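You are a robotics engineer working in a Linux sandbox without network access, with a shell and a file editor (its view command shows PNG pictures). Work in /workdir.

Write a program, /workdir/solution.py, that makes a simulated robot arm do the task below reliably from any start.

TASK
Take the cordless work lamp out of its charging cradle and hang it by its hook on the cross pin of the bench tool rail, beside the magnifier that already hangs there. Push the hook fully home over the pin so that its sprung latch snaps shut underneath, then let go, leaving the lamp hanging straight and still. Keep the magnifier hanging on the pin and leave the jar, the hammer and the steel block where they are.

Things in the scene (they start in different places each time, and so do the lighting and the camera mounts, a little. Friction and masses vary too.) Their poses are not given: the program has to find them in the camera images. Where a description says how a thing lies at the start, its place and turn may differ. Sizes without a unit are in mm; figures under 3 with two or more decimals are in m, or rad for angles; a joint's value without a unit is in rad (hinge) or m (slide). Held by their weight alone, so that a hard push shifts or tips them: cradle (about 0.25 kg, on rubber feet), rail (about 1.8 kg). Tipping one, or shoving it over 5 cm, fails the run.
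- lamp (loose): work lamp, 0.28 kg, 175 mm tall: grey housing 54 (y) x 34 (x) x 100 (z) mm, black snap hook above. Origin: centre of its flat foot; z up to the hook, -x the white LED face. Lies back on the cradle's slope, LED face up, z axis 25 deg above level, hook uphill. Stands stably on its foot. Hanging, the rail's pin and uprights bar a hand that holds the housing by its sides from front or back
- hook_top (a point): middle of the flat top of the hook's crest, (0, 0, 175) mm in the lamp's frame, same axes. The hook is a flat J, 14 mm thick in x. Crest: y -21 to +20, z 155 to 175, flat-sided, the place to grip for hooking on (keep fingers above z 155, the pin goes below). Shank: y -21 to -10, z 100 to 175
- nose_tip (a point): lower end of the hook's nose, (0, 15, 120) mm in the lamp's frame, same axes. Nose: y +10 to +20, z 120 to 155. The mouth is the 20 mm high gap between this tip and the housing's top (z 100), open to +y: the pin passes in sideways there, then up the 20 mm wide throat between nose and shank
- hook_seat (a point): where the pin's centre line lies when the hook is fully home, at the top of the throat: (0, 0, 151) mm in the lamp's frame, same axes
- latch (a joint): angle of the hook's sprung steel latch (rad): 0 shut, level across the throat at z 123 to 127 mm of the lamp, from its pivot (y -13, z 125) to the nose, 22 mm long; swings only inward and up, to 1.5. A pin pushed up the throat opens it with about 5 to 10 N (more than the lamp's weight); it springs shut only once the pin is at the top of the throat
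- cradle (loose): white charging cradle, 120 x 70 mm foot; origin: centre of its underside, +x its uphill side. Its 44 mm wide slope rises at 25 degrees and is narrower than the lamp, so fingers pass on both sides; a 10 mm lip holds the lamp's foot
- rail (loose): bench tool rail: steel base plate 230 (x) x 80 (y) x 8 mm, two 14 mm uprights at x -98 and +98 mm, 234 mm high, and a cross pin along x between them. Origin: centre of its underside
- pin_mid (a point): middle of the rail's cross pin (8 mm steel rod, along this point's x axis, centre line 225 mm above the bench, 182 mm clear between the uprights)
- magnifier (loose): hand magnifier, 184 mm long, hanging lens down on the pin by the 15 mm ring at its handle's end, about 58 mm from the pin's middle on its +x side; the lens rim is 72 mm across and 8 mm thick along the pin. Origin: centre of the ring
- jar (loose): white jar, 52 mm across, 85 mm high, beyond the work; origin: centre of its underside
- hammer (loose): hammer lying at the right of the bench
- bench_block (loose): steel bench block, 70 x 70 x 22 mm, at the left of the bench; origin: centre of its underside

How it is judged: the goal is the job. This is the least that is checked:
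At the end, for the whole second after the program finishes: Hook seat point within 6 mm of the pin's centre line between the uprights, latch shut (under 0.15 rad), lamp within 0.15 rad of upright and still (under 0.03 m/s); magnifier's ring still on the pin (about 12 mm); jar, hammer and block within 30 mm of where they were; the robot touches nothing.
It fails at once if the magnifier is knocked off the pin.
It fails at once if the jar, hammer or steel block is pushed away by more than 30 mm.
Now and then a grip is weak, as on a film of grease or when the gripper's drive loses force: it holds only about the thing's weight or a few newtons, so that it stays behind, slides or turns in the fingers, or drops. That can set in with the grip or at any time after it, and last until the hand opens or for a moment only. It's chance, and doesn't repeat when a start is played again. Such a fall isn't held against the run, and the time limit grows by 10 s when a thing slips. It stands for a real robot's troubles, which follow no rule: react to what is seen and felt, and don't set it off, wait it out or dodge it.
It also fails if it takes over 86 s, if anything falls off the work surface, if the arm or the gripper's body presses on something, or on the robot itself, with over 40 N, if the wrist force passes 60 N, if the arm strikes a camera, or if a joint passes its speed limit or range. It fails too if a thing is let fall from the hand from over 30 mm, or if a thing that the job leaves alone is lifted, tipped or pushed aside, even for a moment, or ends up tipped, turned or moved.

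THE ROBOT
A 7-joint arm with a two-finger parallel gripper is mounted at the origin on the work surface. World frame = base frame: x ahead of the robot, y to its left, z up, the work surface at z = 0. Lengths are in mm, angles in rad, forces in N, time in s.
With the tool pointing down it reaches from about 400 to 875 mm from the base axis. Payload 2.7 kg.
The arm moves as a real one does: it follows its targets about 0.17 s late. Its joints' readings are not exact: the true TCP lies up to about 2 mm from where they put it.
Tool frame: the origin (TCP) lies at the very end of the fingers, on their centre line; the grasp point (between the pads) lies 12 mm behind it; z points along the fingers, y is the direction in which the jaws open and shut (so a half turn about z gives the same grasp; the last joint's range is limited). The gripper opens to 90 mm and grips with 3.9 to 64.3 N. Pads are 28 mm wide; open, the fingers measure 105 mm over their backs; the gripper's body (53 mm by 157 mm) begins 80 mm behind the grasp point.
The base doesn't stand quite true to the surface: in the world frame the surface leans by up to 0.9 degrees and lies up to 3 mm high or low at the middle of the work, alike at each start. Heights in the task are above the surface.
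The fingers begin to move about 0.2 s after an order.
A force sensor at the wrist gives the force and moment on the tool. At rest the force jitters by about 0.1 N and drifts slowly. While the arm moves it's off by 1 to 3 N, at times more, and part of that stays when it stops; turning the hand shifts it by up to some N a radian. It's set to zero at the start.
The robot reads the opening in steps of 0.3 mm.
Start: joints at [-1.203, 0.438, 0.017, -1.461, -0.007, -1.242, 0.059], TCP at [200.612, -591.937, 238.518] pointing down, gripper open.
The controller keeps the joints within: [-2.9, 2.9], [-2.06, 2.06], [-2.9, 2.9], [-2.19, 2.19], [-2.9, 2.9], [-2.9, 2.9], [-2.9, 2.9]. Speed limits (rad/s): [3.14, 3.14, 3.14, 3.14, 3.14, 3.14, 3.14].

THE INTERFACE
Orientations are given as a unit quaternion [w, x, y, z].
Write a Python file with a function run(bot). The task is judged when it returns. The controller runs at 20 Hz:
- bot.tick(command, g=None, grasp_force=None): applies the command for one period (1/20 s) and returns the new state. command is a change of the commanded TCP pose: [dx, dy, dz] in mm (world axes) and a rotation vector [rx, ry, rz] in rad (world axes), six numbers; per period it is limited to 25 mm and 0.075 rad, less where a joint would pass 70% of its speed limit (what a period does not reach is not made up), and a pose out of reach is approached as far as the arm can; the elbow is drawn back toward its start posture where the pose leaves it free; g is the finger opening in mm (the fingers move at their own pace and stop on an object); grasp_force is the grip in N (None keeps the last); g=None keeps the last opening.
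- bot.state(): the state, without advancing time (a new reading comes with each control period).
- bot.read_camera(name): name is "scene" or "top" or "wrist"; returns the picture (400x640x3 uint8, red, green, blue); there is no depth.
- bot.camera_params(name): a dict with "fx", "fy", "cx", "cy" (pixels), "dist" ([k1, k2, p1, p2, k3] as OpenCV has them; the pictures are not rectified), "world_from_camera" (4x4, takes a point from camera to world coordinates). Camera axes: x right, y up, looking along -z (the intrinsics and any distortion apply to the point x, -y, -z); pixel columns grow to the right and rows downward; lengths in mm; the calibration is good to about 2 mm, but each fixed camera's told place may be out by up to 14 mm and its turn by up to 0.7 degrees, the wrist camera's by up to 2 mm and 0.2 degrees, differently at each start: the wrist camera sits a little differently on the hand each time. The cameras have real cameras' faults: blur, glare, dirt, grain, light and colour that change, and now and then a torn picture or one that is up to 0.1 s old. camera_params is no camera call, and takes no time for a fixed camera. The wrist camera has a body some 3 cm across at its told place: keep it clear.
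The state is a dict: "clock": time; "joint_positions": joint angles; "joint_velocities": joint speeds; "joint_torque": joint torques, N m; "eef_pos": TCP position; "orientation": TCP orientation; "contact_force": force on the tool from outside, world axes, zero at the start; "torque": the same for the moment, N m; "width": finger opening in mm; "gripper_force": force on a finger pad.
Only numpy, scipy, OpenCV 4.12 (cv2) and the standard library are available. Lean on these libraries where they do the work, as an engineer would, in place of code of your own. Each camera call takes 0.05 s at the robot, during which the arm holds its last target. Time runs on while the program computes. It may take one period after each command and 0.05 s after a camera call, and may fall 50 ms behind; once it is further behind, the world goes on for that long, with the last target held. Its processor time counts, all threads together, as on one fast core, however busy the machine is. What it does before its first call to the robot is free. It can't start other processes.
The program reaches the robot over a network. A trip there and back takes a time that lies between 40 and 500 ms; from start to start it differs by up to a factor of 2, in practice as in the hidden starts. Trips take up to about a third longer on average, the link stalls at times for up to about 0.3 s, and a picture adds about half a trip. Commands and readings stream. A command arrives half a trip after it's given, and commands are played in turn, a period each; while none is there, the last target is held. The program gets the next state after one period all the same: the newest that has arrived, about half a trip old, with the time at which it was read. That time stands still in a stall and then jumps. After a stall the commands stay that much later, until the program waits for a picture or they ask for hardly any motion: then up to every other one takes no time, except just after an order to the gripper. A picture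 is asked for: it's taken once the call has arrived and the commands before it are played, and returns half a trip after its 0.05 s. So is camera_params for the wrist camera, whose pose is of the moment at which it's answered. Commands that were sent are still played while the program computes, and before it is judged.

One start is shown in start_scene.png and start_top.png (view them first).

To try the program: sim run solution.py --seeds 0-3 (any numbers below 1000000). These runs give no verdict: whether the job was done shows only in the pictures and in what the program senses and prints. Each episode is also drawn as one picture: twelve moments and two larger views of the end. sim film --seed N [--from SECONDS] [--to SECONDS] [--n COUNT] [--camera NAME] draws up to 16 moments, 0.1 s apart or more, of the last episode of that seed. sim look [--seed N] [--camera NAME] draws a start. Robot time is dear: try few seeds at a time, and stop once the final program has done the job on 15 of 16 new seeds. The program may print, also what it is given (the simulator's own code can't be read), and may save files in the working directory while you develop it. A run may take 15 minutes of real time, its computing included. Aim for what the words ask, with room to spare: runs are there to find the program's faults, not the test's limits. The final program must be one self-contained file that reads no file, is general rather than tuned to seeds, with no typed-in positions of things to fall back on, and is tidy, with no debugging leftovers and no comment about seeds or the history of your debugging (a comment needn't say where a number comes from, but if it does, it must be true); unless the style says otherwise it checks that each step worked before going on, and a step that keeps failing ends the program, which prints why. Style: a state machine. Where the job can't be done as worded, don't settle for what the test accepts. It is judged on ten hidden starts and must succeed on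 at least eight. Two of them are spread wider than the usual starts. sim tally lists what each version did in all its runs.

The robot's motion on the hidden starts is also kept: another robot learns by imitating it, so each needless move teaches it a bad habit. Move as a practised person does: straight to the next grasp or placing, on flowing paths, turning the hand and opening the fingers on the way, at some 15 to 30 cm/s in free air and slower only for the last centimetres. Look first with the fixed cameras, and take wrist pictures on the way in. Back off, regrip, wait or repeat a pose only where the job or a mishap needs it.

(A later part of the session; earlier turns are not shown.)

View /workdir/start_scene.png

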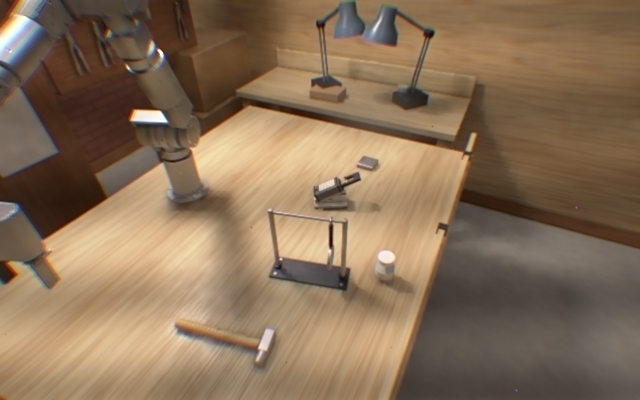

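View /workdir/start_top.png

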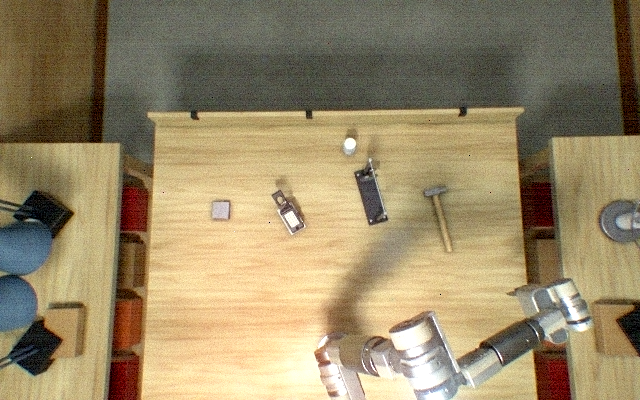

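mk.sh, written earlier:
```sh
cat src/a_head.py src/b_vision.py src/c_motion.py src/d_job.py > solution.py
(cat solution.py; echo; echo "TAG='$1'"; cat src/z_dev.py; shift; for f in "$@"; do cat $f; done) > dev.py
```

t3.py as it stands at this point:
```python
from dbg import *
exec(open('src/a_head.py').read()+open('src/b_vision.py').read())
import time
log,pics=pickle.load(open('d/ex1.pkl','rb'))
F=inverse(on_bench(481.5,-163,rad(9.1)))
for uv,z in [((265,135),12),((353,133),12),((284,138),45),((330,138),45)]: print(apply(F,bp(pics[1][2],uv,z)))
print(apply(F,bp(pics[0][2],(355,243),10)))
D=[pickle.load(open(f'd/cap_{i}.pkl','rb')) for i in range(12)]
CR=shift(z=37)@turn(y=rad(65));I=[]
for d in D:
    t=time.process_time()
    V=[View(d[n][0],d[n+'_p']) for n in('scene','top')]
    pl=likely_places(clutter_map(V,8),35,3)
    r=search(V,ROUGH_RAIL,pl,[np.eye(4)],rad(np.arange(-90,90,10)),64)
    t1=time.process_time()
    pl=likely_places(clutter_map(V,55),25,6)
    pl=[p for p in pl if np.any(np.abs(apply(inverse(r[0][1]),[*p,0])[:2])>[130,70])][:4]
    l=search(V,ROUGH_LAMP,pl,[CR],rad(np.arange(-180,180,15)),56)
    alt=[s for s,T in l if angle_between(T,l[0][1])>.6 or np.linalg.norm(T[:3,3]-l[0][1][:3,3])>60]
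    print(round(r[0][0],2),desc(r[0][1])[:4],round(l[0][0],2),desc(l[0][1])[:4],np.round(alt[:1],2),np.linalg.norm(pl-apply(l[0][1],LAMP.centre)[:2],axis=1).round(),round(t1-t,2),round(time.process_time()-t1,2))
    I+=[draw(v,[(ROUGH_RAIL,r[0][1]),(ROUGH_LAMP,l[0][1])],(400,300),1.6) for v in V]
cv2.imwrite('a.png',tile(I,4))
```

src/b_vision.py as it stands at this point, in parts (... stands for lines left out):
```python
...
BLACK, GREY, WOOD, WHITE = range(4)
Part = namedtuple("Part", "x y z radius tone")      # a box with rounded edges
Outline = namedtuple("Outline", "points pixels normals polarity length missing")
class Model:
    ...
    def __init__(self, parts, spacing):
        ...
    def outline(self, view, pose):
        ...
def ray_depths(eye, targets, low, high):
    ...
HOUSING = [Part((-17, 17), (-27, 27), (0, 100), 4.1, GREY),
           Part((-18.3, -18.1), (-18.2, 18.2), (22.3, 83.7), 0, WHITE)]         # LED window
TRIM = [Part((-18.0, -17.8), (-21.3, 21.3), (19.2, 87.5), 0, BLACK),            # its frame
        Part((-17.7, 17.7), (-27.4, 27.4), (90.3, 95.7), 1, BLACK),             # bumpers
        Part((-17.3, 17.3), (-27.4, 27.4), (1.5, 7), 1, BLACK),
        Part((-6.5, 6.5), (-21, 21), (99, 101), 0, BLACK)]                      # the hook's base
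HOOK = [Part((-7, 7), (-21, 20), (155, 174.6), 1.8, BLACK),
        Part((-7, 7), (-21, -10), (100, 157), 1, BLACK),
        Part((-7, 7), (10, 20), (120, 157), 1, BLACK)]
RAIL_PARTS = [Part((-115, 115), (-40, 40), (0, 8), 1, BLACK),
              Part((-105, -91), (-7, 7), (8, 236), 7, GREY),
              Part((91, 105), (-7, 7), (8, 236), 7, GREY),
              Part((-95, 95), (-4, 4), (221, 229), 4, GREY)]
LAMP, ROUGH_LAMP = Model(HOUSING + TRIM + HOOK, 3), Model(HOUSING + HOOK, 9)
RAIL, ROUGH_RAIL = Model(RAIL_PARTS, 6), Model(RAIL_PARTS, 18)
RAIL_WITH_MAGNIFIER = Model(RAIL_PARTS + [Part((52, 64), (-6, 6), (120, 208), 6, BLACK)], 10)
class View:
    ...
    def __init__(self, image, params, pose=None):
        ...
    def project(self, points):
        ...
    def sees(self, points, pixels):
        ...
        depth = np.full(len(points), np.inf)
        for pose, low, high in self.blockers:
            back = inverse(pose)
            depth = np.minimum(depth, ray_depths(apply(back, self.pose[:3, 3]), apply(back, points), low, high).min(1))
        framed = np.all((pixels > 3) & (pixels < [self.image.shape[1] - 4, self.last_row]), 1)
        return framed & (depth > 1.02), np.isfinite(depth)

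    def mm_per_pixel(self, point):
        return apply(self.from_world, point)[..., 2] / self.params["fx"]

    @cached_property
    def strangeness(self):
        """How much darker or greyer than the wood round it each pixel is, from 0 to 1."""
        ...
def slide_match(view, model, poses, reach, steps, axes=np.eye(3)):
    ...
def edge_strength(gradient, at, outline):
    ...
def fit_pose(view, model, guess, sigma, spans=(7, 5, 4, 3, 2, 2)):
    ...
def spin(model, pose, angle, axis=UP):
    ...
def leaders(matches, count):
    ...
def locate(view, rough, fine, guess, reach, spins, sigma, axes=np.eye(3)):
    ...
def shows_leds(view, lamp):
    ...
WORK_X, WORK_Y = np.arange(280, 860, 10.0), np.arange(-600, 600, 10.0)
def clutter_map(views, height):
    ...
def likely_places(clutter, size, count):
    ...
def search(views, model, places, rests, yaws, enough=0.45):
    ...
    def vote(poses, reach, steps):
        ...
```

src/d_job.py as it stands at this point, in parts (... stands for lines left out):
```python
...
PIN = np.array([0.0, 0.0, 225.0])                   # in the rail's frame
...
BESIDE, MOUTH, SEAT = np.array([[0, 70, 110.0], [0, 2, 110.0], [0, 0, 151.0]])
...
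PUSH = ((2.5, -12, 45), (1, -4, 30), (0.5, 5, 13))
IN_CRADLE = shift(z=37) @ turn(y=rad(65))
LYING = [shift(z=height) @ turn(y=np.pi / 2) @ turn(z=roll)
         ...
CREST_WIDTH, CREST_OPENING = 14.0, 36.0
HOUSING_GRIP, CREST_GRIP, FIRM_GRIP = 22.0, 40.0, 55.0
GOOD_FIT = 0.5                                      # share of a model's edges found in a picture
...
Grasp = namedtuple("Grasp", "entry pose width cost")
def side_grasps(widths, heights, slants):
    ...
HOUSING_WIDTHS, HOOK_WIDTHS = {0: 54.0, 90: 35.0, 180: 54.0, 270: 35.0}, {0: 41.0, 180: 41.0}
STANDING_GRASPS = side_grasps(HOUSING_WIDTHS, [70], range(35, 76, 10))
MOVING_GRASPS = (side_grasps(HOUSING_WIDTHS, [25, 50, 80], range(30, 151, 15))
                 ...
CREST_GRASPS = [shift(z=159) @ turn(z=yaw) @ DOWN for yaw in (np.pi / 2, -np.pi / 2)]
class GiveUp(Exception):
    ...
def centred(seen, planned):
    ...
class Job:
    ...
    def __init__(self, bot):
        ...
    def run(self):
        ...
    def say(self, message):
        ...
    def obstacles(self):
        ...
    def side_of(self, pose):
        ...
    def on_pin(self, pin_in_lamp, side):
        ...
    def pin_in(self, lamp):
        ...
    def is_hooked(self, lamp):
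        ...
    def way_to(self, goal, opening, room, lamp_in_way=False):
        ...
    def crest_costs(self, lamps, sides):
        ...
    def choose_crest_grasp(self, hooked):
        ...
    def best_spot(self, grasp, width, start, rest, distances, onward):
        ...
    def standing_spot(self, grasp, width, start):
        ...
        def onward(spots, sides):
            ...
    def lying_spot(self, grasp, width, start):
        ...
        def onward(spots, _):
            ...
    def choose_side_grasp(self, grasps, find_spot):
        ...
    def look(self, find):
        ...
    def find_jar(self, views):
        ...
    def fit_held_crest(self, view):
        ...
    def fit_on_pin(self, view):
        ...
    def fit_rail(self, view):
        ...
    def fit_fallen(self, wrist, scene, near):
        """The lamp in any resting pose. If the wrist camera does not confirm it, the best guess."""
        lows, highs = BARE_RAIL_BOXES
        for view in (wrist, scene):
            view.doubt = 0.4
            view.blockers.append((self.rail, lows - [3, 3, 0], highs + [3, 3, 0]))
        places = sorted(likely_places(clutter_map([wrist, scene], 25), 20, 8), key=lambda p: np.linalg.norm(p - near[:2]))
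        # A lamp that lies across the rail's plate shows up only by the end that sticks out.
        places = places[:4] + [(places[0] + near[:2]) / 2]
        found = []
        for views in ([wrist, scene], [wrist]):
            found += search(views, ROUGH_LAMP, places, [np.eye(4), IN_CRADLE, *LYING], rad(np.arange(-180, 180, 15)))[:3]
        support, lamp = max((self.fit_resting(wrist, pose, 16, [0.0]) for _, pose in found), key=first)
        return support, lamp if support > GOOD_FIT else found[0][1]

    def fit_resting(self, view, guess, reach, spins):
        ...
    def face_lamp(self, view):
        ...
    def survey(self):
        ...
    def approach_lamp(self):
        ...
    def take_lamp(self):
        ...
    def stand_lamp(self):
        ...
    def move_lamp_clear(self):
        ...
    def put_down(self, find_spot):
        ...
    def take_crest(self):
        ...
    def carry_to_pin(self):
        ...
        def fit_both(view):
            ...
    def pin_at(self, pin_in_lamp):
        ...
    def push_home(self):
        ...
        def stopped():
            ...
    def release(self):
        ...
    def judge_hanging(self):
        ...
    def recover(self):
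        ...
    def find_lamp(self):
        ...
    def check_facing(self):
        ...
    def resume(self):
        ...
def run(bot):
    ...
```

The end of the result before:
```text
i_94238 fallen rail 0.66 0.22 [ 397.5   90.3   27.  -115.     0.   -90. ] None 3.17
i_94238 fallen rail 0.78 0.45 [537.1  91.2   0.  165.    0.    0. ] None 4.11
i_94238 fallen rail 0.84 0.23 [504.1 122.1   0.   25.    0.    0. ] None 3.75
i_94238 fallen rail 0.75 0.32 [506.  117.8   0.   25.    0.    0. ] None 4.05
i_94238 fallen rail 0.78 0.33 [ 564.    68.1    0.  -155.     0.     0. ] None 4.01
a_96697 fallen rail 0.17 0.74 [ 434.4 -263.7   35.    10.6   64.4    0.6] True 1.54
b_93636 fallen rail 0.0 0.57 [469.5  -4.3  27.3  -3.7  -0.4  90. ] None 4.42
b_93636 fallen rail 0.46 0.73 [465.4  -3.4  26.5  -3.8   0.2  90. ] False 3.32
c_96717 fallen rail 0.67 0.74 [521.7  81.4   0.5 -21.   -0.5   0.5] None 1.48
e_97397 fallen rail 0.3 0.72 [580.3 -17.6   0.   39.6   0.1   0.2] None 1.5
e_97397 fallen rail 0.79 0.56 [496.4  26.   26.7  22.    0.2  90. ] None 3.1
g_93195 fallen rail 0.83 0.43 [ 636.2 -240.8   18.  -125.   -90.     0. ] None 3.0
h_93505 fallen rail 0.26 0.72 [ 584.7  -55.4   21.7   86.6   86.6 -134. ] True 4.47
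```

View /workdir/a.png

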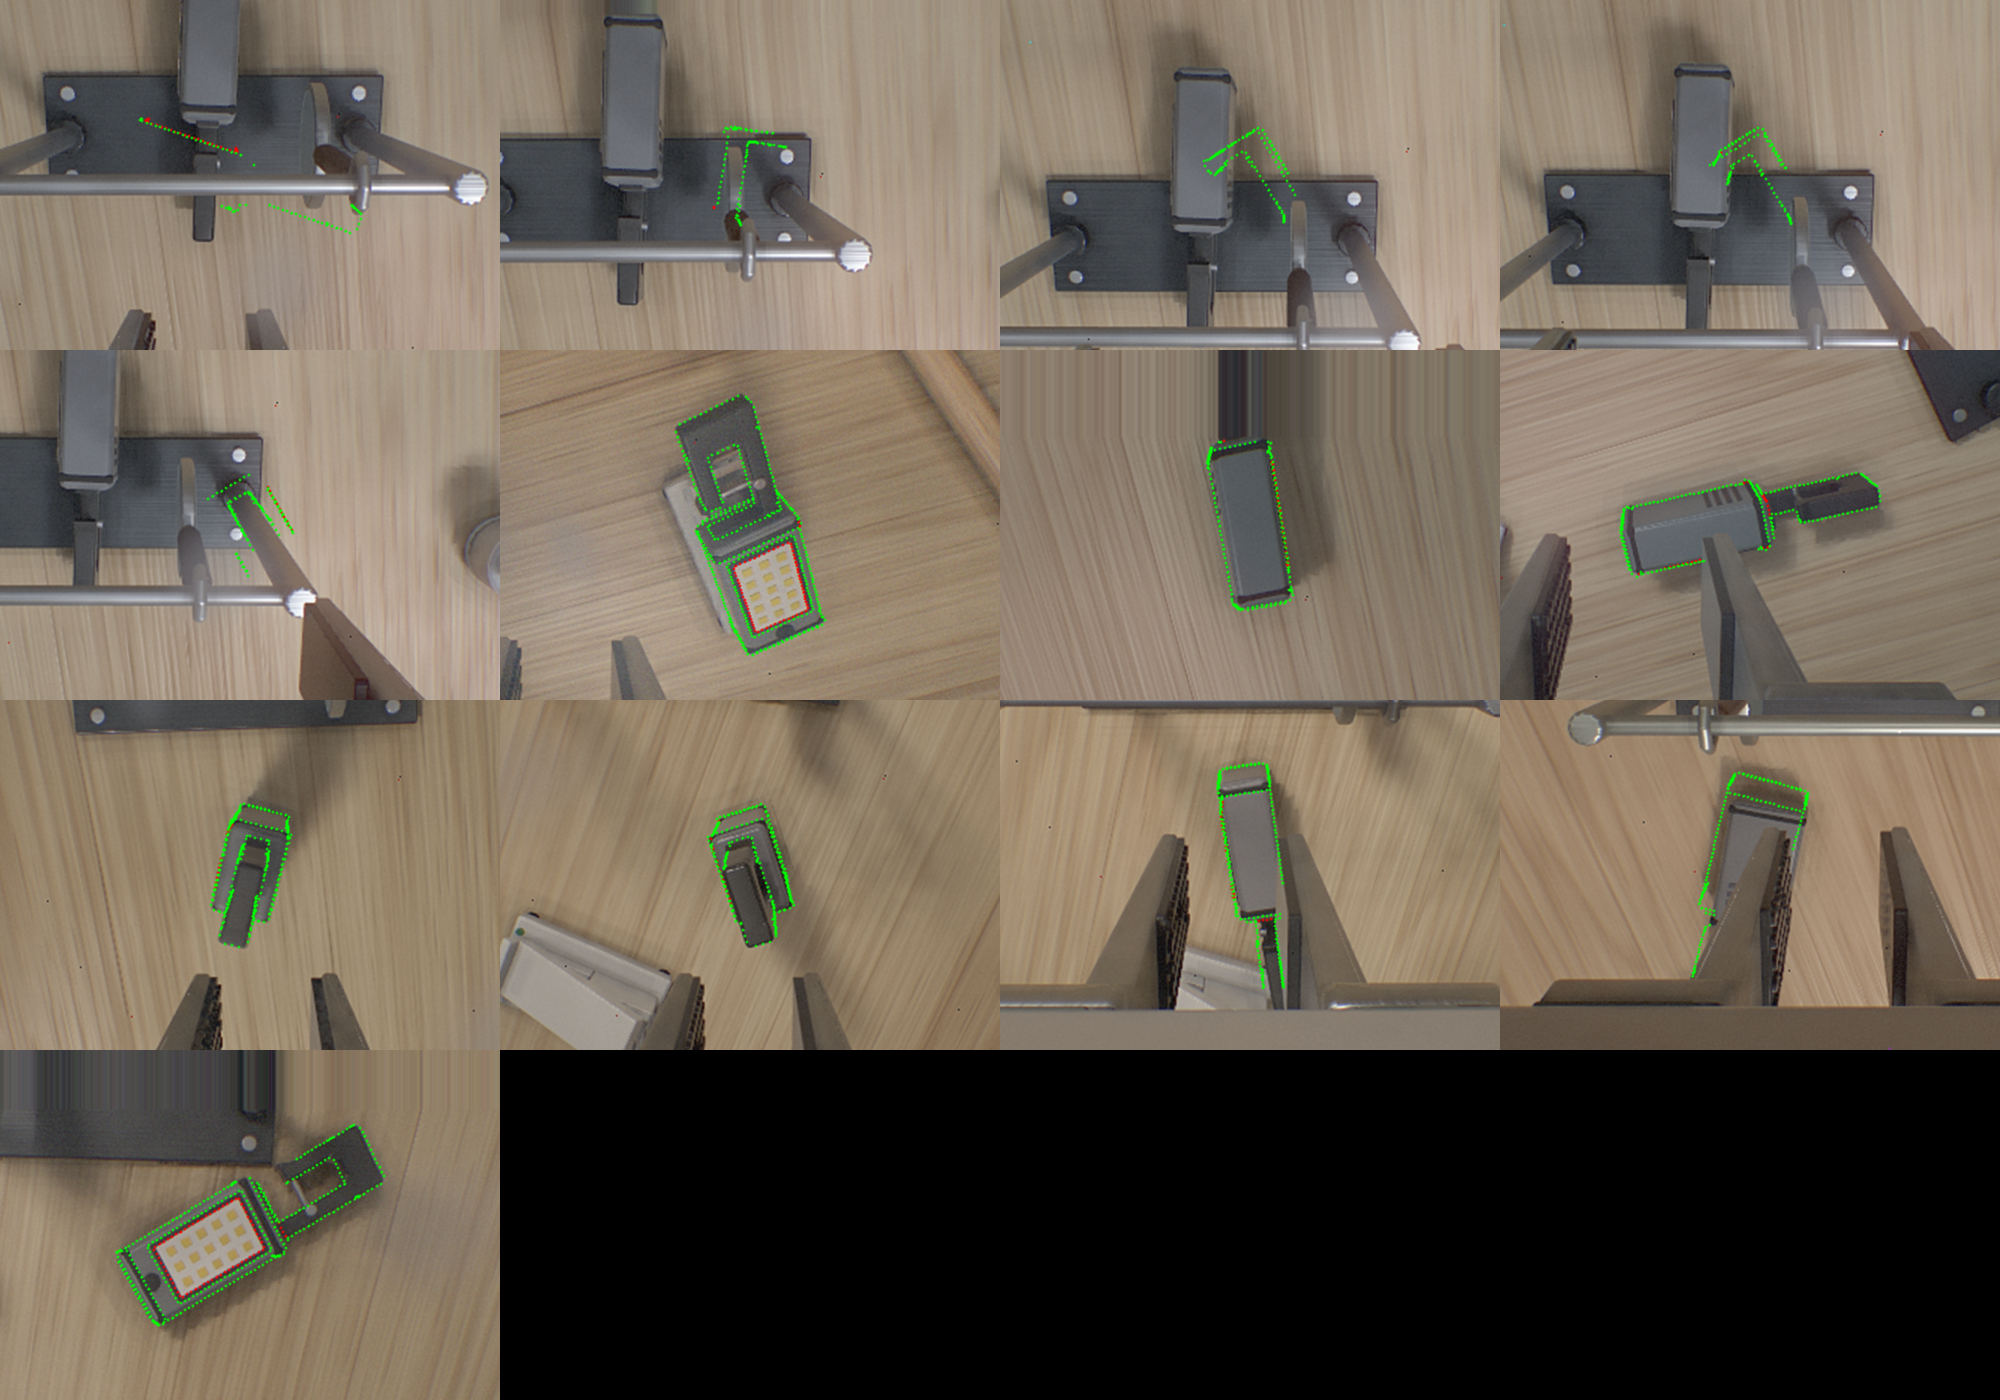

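```bash
cd /workdir; python3 - <<'E'
s=open('src/b_vision.py').read()
s=s.replace('''    def mm_per_pixel''','''    def erase(self, model, pose, width):
        """Wipe a known thing's edges from the picture, so that nothing else is matched to them."""
        mask = np.ones(self.image.shape[:2], np.float32)
        outline = model.outline(self, pose)
        half = outline.normals[:, ::-1] * [1, -1] * outline.length[:, None] / 2
        ends = np.stack([outline.pixels - half, outline.pixels + half], 1)
        cv2.polylines(mask, list(np.rint(ends).astype(np.int32)), False, 0.0, width)
        self.gradient *= mask[..., None]

    def mm_per_pixel''')
open('src/b_vision.py','w').write(s)
s=open('src/d_job.py').read()
a=s.index("        lows, highs = BARE");b=s.index("        support, lamp = max((self.fit_resting")
s=s[:a]+'''        views, rail = [wrist, scene], (self.rail, *BARE_RAIL_BOXES)
        for view in views:
            view.doubt = 0.4
            view.erase(RAIL, self.rail, 7)
        wrist.blockers.append(rail)
        places = likely_places(clutter_map(views, 25), 20, 8)
        places = sorted(places, key=lambda p: np.linalg.norm(p - near[:2]))[:5]
        wrist.blockers.pop()
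        found = search(views, ROUGH_LAMP, places, [np.eye(4), IN_CRADLE, *LYING], rad(np.arange(-180, 180, 15)), 0.38)
        wrist.blockers.append(rail)
'''+s[b:].replace("in found)","in found[:5])")
open('src/d_job.py','w').write(s)
E
sh mk.sh x; python3 t9.py i_94238 a_96697 b_93636 c_96717 e_97397 g_93195 h_93505 2>&1 | grep -v Gimbal
```

View /workdir/a.png

```text
i_94238 fallen rail 0.66 0.14 [596.3  54.4  18.  -10.  -90.    0. ] True 2.78
i_94238 fallen rail 0.78 0.28 [503.7 116.8   0.   25.    0.    0. ] None 2.99
i_94238 fallen rail 0.84 0.21 [ 512.1  101.8    0.  -155.     0.     0. ] None 2.89
i_94238 fallen rail 0.75 0.24 [507.  116.1   0.   20.    0.    0. ] None 2.9
i_94238 fallen rail 0.78 0.24 [503.9 122.9   0.   25.    0.    0. ] None 2.87
a_96697 fallen rail 0.17 0.74 [ 434.4 -263.7   35.    10.6   64.4    0.6] True 1.13
b_93636 fallen rail 0.0 0.57 [469.5  -4.3  27.3  -3.7  -0.4  90. ] None 2.01
b_93636 fallen rail 0.46 0.73 [465.4  -3.4  26.5  -3.8   0.2  90. ] False 1.06
c_96717 fallen rail 0.67 0.74 [521.7  81.4   0.5 -21.   -0.5   0.5] None 1.13
e_97397 fallen rail 0.3 0.72 [580.3 -17.7  -0.   39.6   0.1   0.2] None 1.13
e_97397 fallen rail 0.79 0.59 [ 496.3   26.    26.8 -158.    -0.   -90. ] None 1.1
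g_93195 fallen rail 0.83 0.53 [ 637.1 -234.9   18.3 -143.4  -89.9   22.8] None 1.11
h_93505 fallen rail 0.26 0.71 [ 584.7  -55.4   21.9   86.7   86.4 -133.8] True 3.06
```

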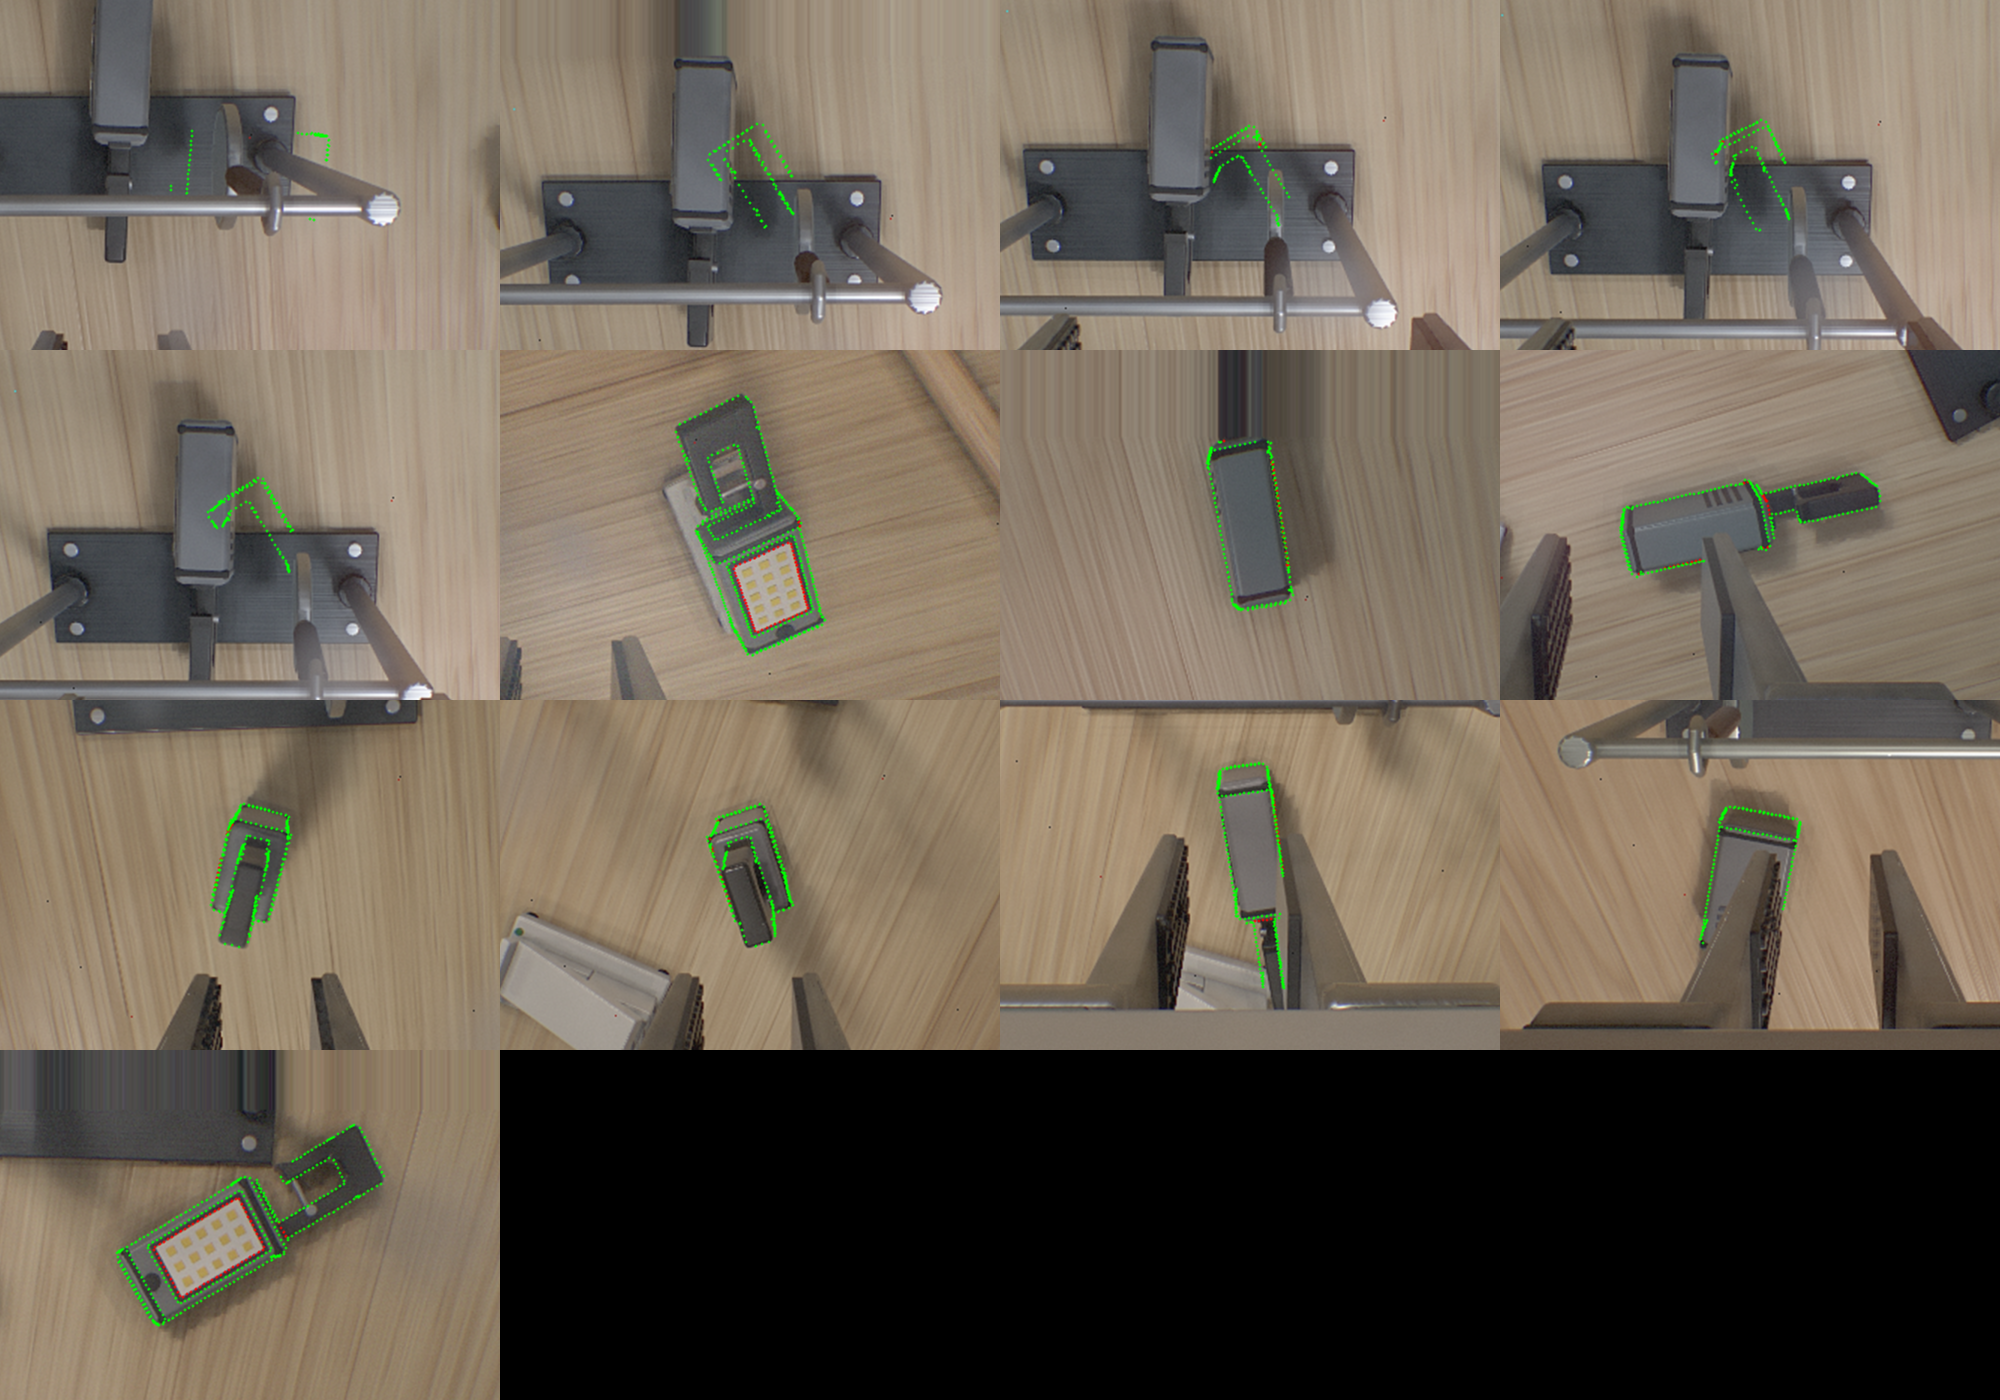

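```bash
cd /workdir && sh mk.sh x; awk 'length>120' solution.py; wc -l solution.py; cat solution.py | head -520
```

```bash
cd /workdir && cat src/c_motion.py
```

```bash
cd /workdir && cat src/d_job.py; cat t9.py
```

```text
1180 solution.py
"""Hang the work lamp on the tool rail.

The lamp is taken by its housing and stood on the bench beside the rail. It is then
taken by the crest of its hook, hooked over the pin and pushed home. Things are found
by matching the outlines of box models to the pictures: roughly with the fixed cameras,
exactly with the wrist camera. Lengths are in mm, angles in rad, poses are 4x4 matrices.
"""
import itertools
from collections import Counter, deque, namedtuple
from functools import cached_property
from operator import itemgetter

import cv2
import numpy as np
from scipy import ndimage
from scipy.spatial.transform import Rotation

cv2.setNumThreads(1)
rad, first = np.radians, itemgetter(0)
UP = np.array([0.0, 0.0, 1.0])


# ---------------------------------------------------------------- poses

def shift(x=0.0, y=0.0, z=0.0):
    T = np.eye(4)
    T[:3, 3] = x, y, z
    return T


def turn(x=0.0, y=0.0, z=0.0):
    """The pose turned by a rotation vector."""
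    T = np.eye(4)
    T[:3, :3] = cv2.Rodrigues(np.array([x, y, z], float))[0]
    return T


def on_bench(x, y, yaw, z=0.0):
    return shift(x, y, z) @ turn(z=yaw)


def inverse(T):
    return np.linalg.inv(T)


def apply(T, points):
    return np.asarray(points, float) @ T[:3, :3].T + T[:3, 3]


def rotation_between(A, B):
    """Rotation vector, in world axes, that turns pose A to pose B."""
    return Rotation.from_matrix(B[:3, :3] @ A[:3, :3].T).as_rotvec()


def angle_between(A, B):
    return np.arccos(np.clip((np.sum(A[:3, :3] * B[:3, :3]) - 1) / 2, -1, 1))


def heading(vector):
    return np.arctan2(vector[1], vector[0])


def wrap(angle):
    return (angle + np.pi) % (2 * np.pi) - np.pi


def lean(T):
    """Angle of a pose's z axis from the vertical."""
    return np.arccos(np.clip(T[2, 2], -1, 1))


def unit(v):
    return v / (np.linalg.norm(v, axis=-1, keepdims=True) + 1e-9)


# ---------------------------------------------------------------- models of the things

BLACK, GREY, WOOD, WHITE = range(4)
Part = namedtuple("Part", "x y z radius tone")      # a box with rounded edges
Outline = namedtuple("Outline", "points pixels normals polarity length missing")


class Model:
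    """A rigid thing made of boxes, with sample points along their edges."""

    def __init__(self, parts, spacing):
        self.low = np.array([[p.x[0], p.y[0], p.z[0]] for p in parts], float)
        self.high = np.array([[p.x[1], p.y[1], p.z[1]] for p in parts], float)
        self.radius = np.array([p.radius for p in parts], float)
        self.tone = np.array([p.tone for p in parts])
        self.spacing = spacing
        self.centre = (self.low.min(0) + self.high.max(0)) / 2
        eye, rows = np.eye(3), []
        for i, r in enumerate(self.radius):
            middle = (self.low[i] + self.high[i]) / 2
            half = np.maximum((self.high[i] - self.low[i]) / 2 - r, 0)
            for a, sb, sc in itertools.product(range(3), (-1, 1), (-1, 1)):
                faces = sb * eye[(a + 1) % 3], sc * eye[(a + 2) % 3]
                n = int(2 * half[a] / spacing + 0.4)
                for u in (2 * np.arange(n) + 1) / max(n, 1) - 1:
                    point = middle + half * (u * eye[a] + faces[0] + faces[1])
                    rows.append((point, eye[a], *faces, i))
        self.point, self.along, self.face1, self.face2, self.part = map(np.array, zip(*rows))

    def outline(self, view, pose):
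        """The visible edge points. Polarity is +1 where the outside is lighter, else -1."""
        eye = apply(inverse(pose), view.pose[:3, 3])
        sight = eye - self.point
        rim = (sight * self.face1).sum(1) * (sight * self.face2).sum(1) < 0
        part = self.part[rim]
        out = unit(np.cross(self.along[rim], sight[rim]))
        out *= np.sign((out * (self.face1 + self.face2)[rim]).sum(1))[:, None]
        points = self.point[rim] + out * self.radius[part, None]

        inset = 0.3 * self.radius[:, None]
        depth = ray_depths(eye, points + 1.2 * out, self.low + inset, self.high - inset)
        depth[np.arange(len(part)), part] = np.inf
        nearest = depth.min(1)
        behind = np.where(np.isfinite(nearest), self.tone[depth.argmin(1)], WOOD)
        contrast = behind - self.tone[part]
        keep = (nearest > 0.99) & (contrast != 0)

        along = self.along[rim][keep] @ pose[:3, :3].T
        out = out[keep] @ pose[:3, :3].T
        points = apply(pose, points[keep])
        pixels, ahead, outside = view.project(np.stack([points, points + along, points + out]))
        normals = unit(ahead - pixels)[:, ::-1] * [1, -1]
        normals *= np.sign((normals * (outside - pixels)).sum(1))[:, None]
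        in_sight, backed = view.sees(points, pixels)
        seen = in_sight & ~(backed & np.isinf(nearest[keep]))
        polarity = np.sign(contrast[keep])
        length = np.linalg.norm(ahead - pixels, axis=1) * self.spacing
        missing = 20 + view.doubt * np.minimum(length, 10)[~seen] @ np.where(in_sight[~seen], 0.3, 1)
        return Outline(*(a[seen] for a in (points, pixels, normals, polarity, length)), missing)


def ray_depths(eye, targets, low, high):
    """Where the rays from the eye enter the boxes: 1 is at the target, inf a miss."""
    scale = 1 / (targets - eye + 1e-9).T[:, :, None]
    a, b = (low - eye).T[:, None] * scale, (high - eye).T[:, None] * scale
    enter, leave = np.minimum(a, b).max(0), np.maximum(a, b).min(0)
    return np.where((enter < leave) & (leave > 0), enter, np.inf)


HOUSING = [Part((-17, 17), (-27, 27), (0, 100), 4.1, GREY),
           Part((-18.3, -18.1), (-18.2, 18.2), (22.3, 83.7), 0, WHITE)]         # LED window
TRIM = [Part((-18.0, -17.8), (-21.3, 21.3), (19.2, 87.5), 0, BLACK),            # its frame
        Part((-17.7, 17.7), (-27.4, 27.4), (90.3, 95.7), 1, BLACK),             # bumpers
        Part((-17.3, 17.3), (-27.4, 27.4), (1.5, 7), 1, BLACK),
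        Part((-6.5, 6.5), (-21, 21), (99, 101), 0, BLACK)]                      # the hook's base
HOOK = [Part((-7, 7), (-21, 20), (155, 174.6), 1.8, BLACK),
        Part((-7, 7), (-21, -10), (100, 157), 1, BLACK),
        Part((-7, 7), (10, 20), (120, 157), 1, BLACK)]
RAIL_PARTS = [Part((-115, 115), (-40, 40), (0, 8), 1, BLACK),
              Part((-105, -91), (-7, 7), (8, 236), 7, GREY),
              Part((91, 105), (-7, 7), (8, 236), 7, GREY),
              Part((-95, 95), (-4, 4), (221, 229), 4, GREY)]
LAMP, ROUGH_LAMP = Model(HOUSING + TRIM + HOOK, 3), Model(HOUSING + HOOK, 9)
RAIL, ROUGH_RAIL = Model(RAIL_PARTS, 6), Model(RAIL_PARTS, 18)
RAIL_WITH_MAGNIFIER = Model(RAIL_PARTS + [Part((52, 64), (-6, 6), (120, 208), 6, BLACK)], 10)


# ---------------------------------------------------------------- vision

class View:
    """One picture, its camera, and the gradient of how much it looks like the light wood."""

    def __init__(self, image, params, pose=None):
        self.image = image
        self.params = params
        self.pose = np.array(params["world_from_camera"] if pose is None else pose, float)
        self.from_world = np.diag([1.0, -1.0, -1.0, 1.0]) @ inverse(self.pose)
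        self.last_row = image.shape[0] - 4
        self.doubt = 0.0        # how much an edge that is out of sight counts as one not found
        self.blockers = []      # (pose, low corners, high corners) of things in the way
        rgb = cv2.GaussianBlur(image.astype(np.float32), (0, 0), 0.9) + 8
        light = cv2.transform(rgb, np.full((1, 3), 1 / 3))
        level = cv2.blur(light, (13, 13))
        warmth = cv2.GaussianBlur(rgb[..., 0] - rgb[..., 2], (0, 0), 0.8)
        feature = light + 0.7 * warmth
        self.gradient = cv2.merge([cv2.Sobel(feature, cv2.CV_32F, 1 - i, i, scale=1 / 8) / level
                                   for i in (0, 1)])
        self.grain = 0.02 + 2 * float(np.median(np.linalg.norm(self.gradient[::5, ::5], axis=2)))

    def project(self, points):
        c, p = apply(self.from_world, points), self.params
        x, y = (c[..., i] / np.maximum(c[..., 2], 1.0) for i in (0, 1))
        k1, k2, p1, p2, k3 = p["dist"]
        r2 = np.minimum(x * x + y * y, 1.5)
        radial = 1 + r2 * (k1 + r2 * (k2 + r2 * k3))
        u = x * radial + 2 * p1 * x * y + p2 * (r2 + 2 * x * x)
        v = y * radial + 2 * p2 * x * y + p1 * (r2 + 2 * y * y)
        return np.stack([p["fx"] * u + p["cx"], p["fy"] * v + p["cy"]], -1)

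    def sees(self, points, pixels):
        """Which points are in sight, and which have a blocker in place of the bench behind them."""
        depth = np.full(len(points), np.inf)
        for pose, low, high in self.blockers:
            back = inverse(pose)
            depth = np.minimum(depth, ray_depths(apply(back, self.pose[:3, 3]), apply(back, points), low, high).min(1))
        framed = np.all((pixels > 3) & (pixels < [self.image.shape[1] - 4, self.last_row]), 1)
        return framed & (depth > 1.02), np.isfinite(depth)

    def erase(self, model, pose, width):
        """Wipe a known thing's edges from the picture, so that nothing else is matched to them."""
        mask = np.ones(self.image.shape[:2], np.float32)
        outline = model.outline(self, pose)
        half = outline.normals[:, ::-1] * [1, -1] * outline.length[:, None] / 2
        ends = np.stack([outline.pixels - half, outline.pixels + half], 1)
        cv2.polylines(mask, list(np.rint(ends).astype(np.int32)), False, 0.0, width)
        self.gradient *= mask[..., None]

    def mm_per_pixel(self, point):
        return apply(self.from_world, point)[..., 2] / self.params["fx"]

    @cached_property
    def strangeness(self):
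        """How much darker or greyer than the wood round it each pixel is, from 0 to 1."""
        small = cv2.resize(self.image, None, fx=0.25, fy=0.25, interpolation=cv2.INTER_AREA)
        wood = cv2.resize(cv2.medianBlur(small, 21), self.image.shape[1::-1]).astype(np.float32)
        change = np.log((cv2.GaussianBlur(self.image.astype(np.float32), (0, 0), 1) + 8) / (wood + 8))
        return np.clip(-change.mean(2) + 1.5 * np.maximum(change[..., 2] - change[..., 0], 0) - 0.2, 0, 1)


def slide_match(view, model, poses, reach, steps, axes=np.eye(3)):
    """Slide each pose by up to `reach` along the first two axes; return its best (score, pose)."""
    grid = np.mgrid[-steps:steps + 1, -steps:steps + 1].reshape(2, -1).T
    slides = (grid[np.hypot(*grid.T) < steps + 0.5] * reach / steps).astype(np.float32)
    blur = 0.45 * reach / steps / view.mm_per_pixel(apply(poses[0], model.centre))
    gradient = cv2.GaussianBlur(view.gradient, (0, 0), blur) * float(np.hypot(1, blur / 1.5))
    matches = []
    for pose in poses:
        outline = model.outline(view, pose)
        if len(outline.pixels) < 12:
            matches.append((0.0, pose))
            continue
        slope = view.project(outline.points[:, None] + axes[:2]) - outline.pixels[:, None]
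        at = outline.pixels[:, None].astype(np.float32) + slides @ slope.astype(np.float32)
        strength = edge_strength(gradient, at, outline)
        score = outline.length @ (strength / (strength + view.grain)) / (outline.length.sum() + outline.missing)
        matches.append((float(score.max()), shift(*slides[score.argmax()] @ axes[:2]) @ pose))
    return matches


def edge_strength(gradient, at, outline):
    """Gradient across the outline, of the expected sign, at a row of pixels per outline point."""
    gx, gy = cv2.split(cv2.remap(gradient, at.astype(np.float32), None, cv2.INTER_LINEAR))
    nx, ny = (outline.normals.T * outline.polarity).astype(np.float32)[:, :, None]
    return np.maximum(gx * nx + gy * ny - 0.6 * np.abs(gx * ny - gy * nx), 0)


def fit_pose(view, model, guess, sigma, spans=(7, 5, 4, 3, 2, 2)):
    """Fit all six freedoms to the picture's edges; return (share of edges found, pose).

    `sigma` is the uncertainty of `guess`: three shifts and three turns in world axes.
    """
    pose = guess
    prior = 1 / np.asarray(sigma, float) ** 2
    support = 0.0
    for span in spans:
        outline = model.outline(view, pose)
        if len(outline.pixels) < 20:
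            return 0.0, pose
        offsets = np.arange(-span - 0.5, span + 0.6, 0.5)
        at = outline.pixels[:, None] + outline.normals[:, None] * offsets[:, None]
        strength = edge_strength(view.gradient, at, outline)
        before, middle, after = strength[:, :-2], strength[:, 1:-1], strength[:, 2:]
        merit = middle / (middle + 2 * view.grain) * ((middle >= before) & (middle > after))
        rows, k = np.arange(len(merit)), (merit * np.exp(-0.5 * (offsets[1:-1] / span) ** 2)).argmax(1)
        a, b, c = before[rows, k], middle[rows, k], after[rows, k]
        error = offsets[k + 1] + np.clip(0.25 * (c - a) / (2 * b - a - c + 1e-9), -0.25, 0.25)
        weight = merit[rows, k] * np.minimum(outline.length / 5, 1.5)
        tolerance = max(1.2, 0.5 / view.mm_per_pixel(outline.points).min())
        found = np.minimum(merit[rows, k] / 0.25, 1) * np.exp(-0.5 * (error / tolerance) ** 2)
        support = found @ outline.length / (outline.length.sum() + outline.missing)

        centre = apply(pose, model.centre)
        moved = view.project(outline.points + np.eye(3)[:, None]) - outline.pixels
        slope = (moved * outline.normals).sum(2).T
        J = np.hstack([slope, np.cross(outline.points - centre, slope)])
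        drift = np.r_[centre - apply(guess, model.centre), rotation_between(guess, pose)]
        step = np.zeros(6)
        for scale in (span, span / 2, span / 3):
            w = 0.3 * weight / (1 + ((error - J @ step) / scale) ** 2) ** 2
            step = np.linalg.solve(J.T * w @ J + np.diag(prior), J.T @ (w * error) - prior * drift)
        pose = shift(*(centre + step[:3])) @ turn(*step[3:]) @ shift(*-centre) @ pose
    return support, pose


def spin(model, pose, angle, axis=UP):
    centre = apply(pose, model.centre)
    return shift(*centre) @ turn(*(angle * axis)) @ shift(*-centre) @ pose


def leaders(matches, count):
    return [pose for _, pose in sorted(matches, key=first, reverse=True)[:count]]


def locate(view, rough, fine, guess, reach, spins, sigma, axes=np.eye(3)):
    """Find a thing near its guessed pose in a wrist picture; return (support, pose).

    It may have slid along the first two axes and turned about the third.
    """
    poses = [guess]
    for angles, reach, steps in ((spins, reach, 10), (rad([-2, 0, 2]), max(reach / 5, 2), 5)):
        poses = [spin(rough, pose, angle, axes[2]) for pose in poses for angle in angles]
        poses = leaders(slide_match(view, rough, poses, reach, steps, axes), 3)
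    return max((fit_pose(view, fine, pose, sigma) for pose in poses), key=first)


def shows_leds(view, lamp):
    """Whether the broad face turned to the camera is the LED face; None if neither is in view."""
    sight = unit(apply(inverse(lamp), view.pose[:3, 3]) - [0, 0, 50])
    light = []
    for ys in ((-12, -6, 0, 6, 12), (-23, 23)):
        points = apply(lamp, [(18 * np.sign(sight[0]), y, z) for y in ys for z in range(32, 76, 6)])
        pixels = view.project(points)
        seen, _ = view.sees(points, pixels)
        if abs(sight[0]) < 0.27 or seen.mean() < 0.4:
            return None
        u, v = np.rint(pixels[seen]).astype(int).T
        light.append(np.median(view.image[v, u, 0]))
    return light[0] > 1.3 * light[1]


WORK_X, WORK_Y = np.arange(280, 860, 10.0), np.arange(-600, 600, 10.0)


def clutter_map(views, height):
    """How much each view sees other than wood at this height over each bench cell."""
    x, y = np.meshgrid(WORK_X, WORK_Y, indexing="ij")
    cells = np.stack([x, y, np.full_like(x, height)], -1)
    maps = []
    for view in views:
        pixels = view.project(cells)
        in_sight, backed = view.sees(cells.reshape(-1, 3), pixels.reshape(-1, 2))
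        seen = (in_sight & ~backed).reshape(x.shape)
        maps.append(seen * cv2.remap(view.strangeness, pixels.astype(np.float32), None, cv2.INTER_LINEAR))
    return np.array(maps)


def likely_places(clutter, size, count):
    """The middles of the strongest patches of clutter."""
    patches = np.sqrt(ndimage.gaussian_filter(clutter, (0, size / 10, size / 10), mode="constant") + 0.01).prod(0)
    i, j = np.nonzero(patches == ndimage.maximum_filter(patches, 9))
    order = np.argsort(-patches[i, j])[:count]
    return np.c_[WORK_X[i[order]], WORK_Y[j[order]]]


def search(views, model, places, rests, yaws, enough=0.45):
    """Try each resting pose and yaw round each place; return (score, pose) pairs, best first."""
    def vote(poses, reach, steps):
        votes = []
        for matches in zip(*(slide_match(v, model, poses, reach, steps) for v in views)):
            scores = np.array([score for score, _ in matches])
            spots = np.array([pose[:3, 3] for _, pose in matches])
            pose = matches[scores.argmax()][1].copy()
            weights = (scores ** 2 + 1e-9) * (np.linalg.norm(spots - pose[:3, 3], axis=1) < 45)
            pose[:3, 3] = np.average(spots, 0, weights)
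            votes.append((float(np.mean(np.where(weights > 0, scores, 0.6 * scores))), pose))
        return sorted(votes, key=first, reverse=True)

    step, found = yaws[1] - yaws[0], []
    for place in places:
        poses = [on_bench(*place, yaw) @ shift(*-apply(rest, model.centre)[:2]) @ rest
                 for rest in rests for yaw in yaws]
        found += vote(poses, 64, 9)
        found.sort(key=first, reverse=True)
        if found[0][0] > enough:
            break
    return vote([spin(model, pose, step * k / 3) for _, pose in found[:4] for k in range(-2, 3)], 28, 9)


# ---------------------------------------------------------------- reach and room

PERIOD = 0.05
FREE_SPEED, TURN_RATE, JOINT_RATE = 270.0, 1.2, 1.6
FREE_BLEND = 0.65       # seconds over which a free move starts, turns and stops
LIGHT_GRIP = 12.0
SHOULDER_HEIGHT, UPPER_ARM, FOREARM, WRIST_TO_TCP = 258.8, 499.3, 434.2, 331.7
DOWN = turn(x=np.pi)


def to_coords(poses):
    """Hand poses as (x, y, z, yaw, tilt x, tilt y); yaw never wraps through the wrist's limit."""
    poses = np.asarray(poses).reshape(-1, 4, 4)
    place, across, fingers = poses[:, :3, 3], poses[:, :3, 0], poses[:, :3, 2]
    tilt = unit(np.cross(-UP, fingers)) * np.arccos(np.clip(-fingers[:, 2:], -1, 1))
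    outward = heading(place.T)
    yaw = outward + wrap(heading(Rotation.from_rotvec(-tilt).apply(across.copy()).T) - outward)
    return np.c_[place, yaw, tilt[:, :2]]


def at(pose):
    return to_coords(pose)[0]


def to_poses(coords):
    poses = np.tile(np.eye(4), (len(coords), 1, 1))
    tilt = Rotation.from_rotvec(np.c_[coords[:, 4:], np.zeros(len(coords))])
    poses[:, :3, :3] = (tilt * Rotation.from_rotvec(coords[:, 3:4] * UP)).as_matrix() @ DOWN[:3, :3]
    poses[:, :3, 3] = coords[:, :3]
    return poses


def effort(a, b):
    """A measure, about in seconds, of the move between two sets of coords."""
    step = b - a
    return np.hypot(np.linalg.norm(step[..., :3], axis=-1) / FREE_SPEED,
                    np.linalg.norm(step[..., 3:], axis=-1) / TURN_RATE)


def arm_posture(poses):
    """Shoulder-to-wrist span and the joints 1, 5, 6 and 7, roughly, with the elbow kept up."""
    poses = np.asarray(poses).reshape(-1, 4, 4)
    wrist = poses[:, :3, 3] - WRIST_TO_TCP * poses[:, :3, 2] - SHOULDER_HEIGHT * UP
    span, q1 = np.linalg.norm(wrist, axis=1), heading(wrist.T)
    bend = np.arccos(np.clip((span ** 2 + FOREARM ** 2 - UPPER_ARM ** 2) / (2 * span * FOREARM), -1, 1))
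    forearm = Rotation.from_euler("ZY", np.c_[q1, np.arccos(wrist[:, 2] / span) + bend]).as_matrix()
    M = forearm.transpose(0, 2, 1) @ poses[:, :3, :3]
    return (span, q1, np.arctan2(M[:, 1, 2], M[:, 0, 2]), np.arccos(np.clip(M[:, 2, 2], -1, 1)),
            np.arctan2(-M[:, 2, 1], M[:, 2, 0]))


def strain(poses):
    """Cost of nearing the arm's limits; inf beyond them."""
    span, _, q5, q6, q7 = arm_posture(poses)
    slack = np.min([(span - 445) / 50, (915 - span) / 50, (2.0 - np.abs(q5)) / 0.4,
                    (q6 - 0.35) / 0.35, (2.4 - q6) / 0.3, (2.65 - np.abs(q7)) / 0.4], 0)
    return np.where(slack > 0, 1.5 * np.maximum(1 - slack, 0) ** 2, np.inf)


def balls(xs, ys, zs, radius):
    return [(*p, radius) for p in itertools.product(xs, ys, zs)]


def hand_balls(opening):
    """The fingers, gripper body, camera and wrist as balls in the tool frame."""
    finger = opening / 2 + 4
    return np.array(balls((-9, 9), (-finger, finger), (-5, -20, -35, -50, -65, -80), 6)
                    + balls((-19, 19), np.linspace(-71, 71, 7), (-100,), 8)
                    + balls((0,), (-54, -18, 18, 54), (-122, -165), 30)
                    + balls((76,), (0,), (-180,), 26) + balls((45,), (0,), (-185,), 22)
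                    + balls((0,), (0,), (-215, -260), 45) + balls((0,), (0,), (-330,), 80))


def lamp_balls(grasp):
    """The held lamp as balls in the tool frame."""
    lamp = np.array(balls((-9, 9), (-19, 0, 19), (8, 36, 64, 92), 9) + balls((0,), (-13, 13), (120, 143, 166), 9))
    return np.c_[apply(inverse(grasp), lamp[:, :3]), lamp[:, 3]]


def boxes(*extents):
    return np.array(extents, float).transpose(2, 0, 1)


BENCH_BOXES = boxes(((-2000, 2000), (-2000, 2000), (-500, 0)))
BARE_RAIL_BOXES = boxes(*[(p.x, p.y, p.z) for p in RAIL_PARTS])
RAIL_BOXES = boxes(*[(p.x, p.y, p.z) for p in RAIL_PARTS],
                   ((48, 68), (-37, 37), (40, 120)), ((48, 68), (-14, 14), (120, 236)))     # the magnifier
CRADLE_BOXES = boxes(((-6, 118), (-35, 35), (0, 14)), ((-6, 50), (-22, 22), (0, 40)),
                     ((50, 120), (-22, 22), (0, 68)))
JAR_BOXES = boxes(((-32, 32), (-32, 32), (0, 88)))
LAMP_BOXES = boxes(((-18, 18), (-27, 27), (0, 100)), ((-7, 7), (-21, 21), (100, 175)))


def clearance(poses, body, obstacles):
    """Least gap, for each hand pose, between the body's balls and the (pose, boxes) obstacles."""
    poses = np.asarray(poses).reshape(-1, 4, 4)
    centres = body[:, :3] @ poses[:, :3, :3].transpose(0, 2, 1) + poses[:, None, :3, 3]
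    gap = np.full(centres.shape[:2], np.inf)
    for pose, (lows, highs) in obstacles:
        local = apply(inverse(pose), centres)
        for low, high in zip(lows, highs):
            outside = local - np.clip(local, low, high)
            gap = np.minimum(gap, np.sqrt(np.einsum("ijk,ijk->ij", outside, outside)))
    return (gap - body[:, 3]).min(1)


def crowding(gap, wanted):
    """Cost of having less room than wanted; inf for none."""
    return np.where(gap > 1, 4 * np.maximum(1 - gap / wanted, 0) ** 2, np.inf)


def trajectory(start, legs, blend):
    """Coords for each period along (coords, speed) legs, with the corners and ends rounded."""
    knots, times = [start], [0.0]
    for goal, speed in legs:
        step = goal - knots[-1]
        times.append(times[-1] + max(np.linalg.norm(step[:3]) / speed, np.linalg.norm(step[3:]) / TURN_RATE, 1e-3))
        knots.append(goal)
    window = np.hanning(round(blend / PERIOD) + 2)[1:-1]
    clock = np.arange(-len(window) + 1, np.ceil(times[-1] / PERIOD) + len(window)) * PERIOD
    return np.stack([np.convolve(np.interp(clock, times, column), window / window.sum(), "valid")
                     for column in np.array(knots).T], 1)[1:]


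def within_joint_rate(path):
    """The same path, slowed where a joint would run so fast that the controller cuts the command."""
    joints = np.array(arm_posture(to_poses(path))[1:])
    haste = np.clip(np.abs(wrap(np.diff(joints))).max(0) / (JOINT_RATE * PERIOD), 1, 4)
    clock = np.r_[0, np.cumsum(ndimage.uniform_filter1d(ndimage.maximum_filter1d(haste, 5), 5))]
    ticks = np.linspace(0, clock[-1], round(clock[-1]) + 1)
    return np.stack([np.interp(ticks, clock, column) for column in path.T], 1)


def route(start, goal, body, obstacles, wanted, escape):
    """The via coords of the least detour, up or along `escape`, that keeps the wanted room."""
    ends = clearance(to_poses(np.array([start, goal])), body, obstacles)
    detours = sorted(itertools.product((0, 15, 30, 50, 75, 105, 140, 190), (0, 40, 90, 150)),
                     key=lambda d: d[0] + 1.5 * d[1])
    options = []
    for (rise, aside), (early, late) in itertools.product(detours, ((0.3, 0.7), (0.02, 0.7), (0.3, 0.98))):
        vias = [start + share * (goal - start) + np.r_[rise * UP + aside * escape, 0, 0, 0]
                for share in (early, late)]
        path = trajectory(start, [(c, FREE_SPEED) for c in (*vias, goal)], FREE_BLEND)[::2]
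        from_ends = np.linalg.norm(path[:, None, :3] - [start[:3], goal[:3]], axis=2)
        needed = np.minimum(wanted, (ends - 2 + 0.1 * from_ends).min(1))
        spare = (clearance(to_poses(path), body, obstacles) - needed).min()
        if spare >= 0:
```

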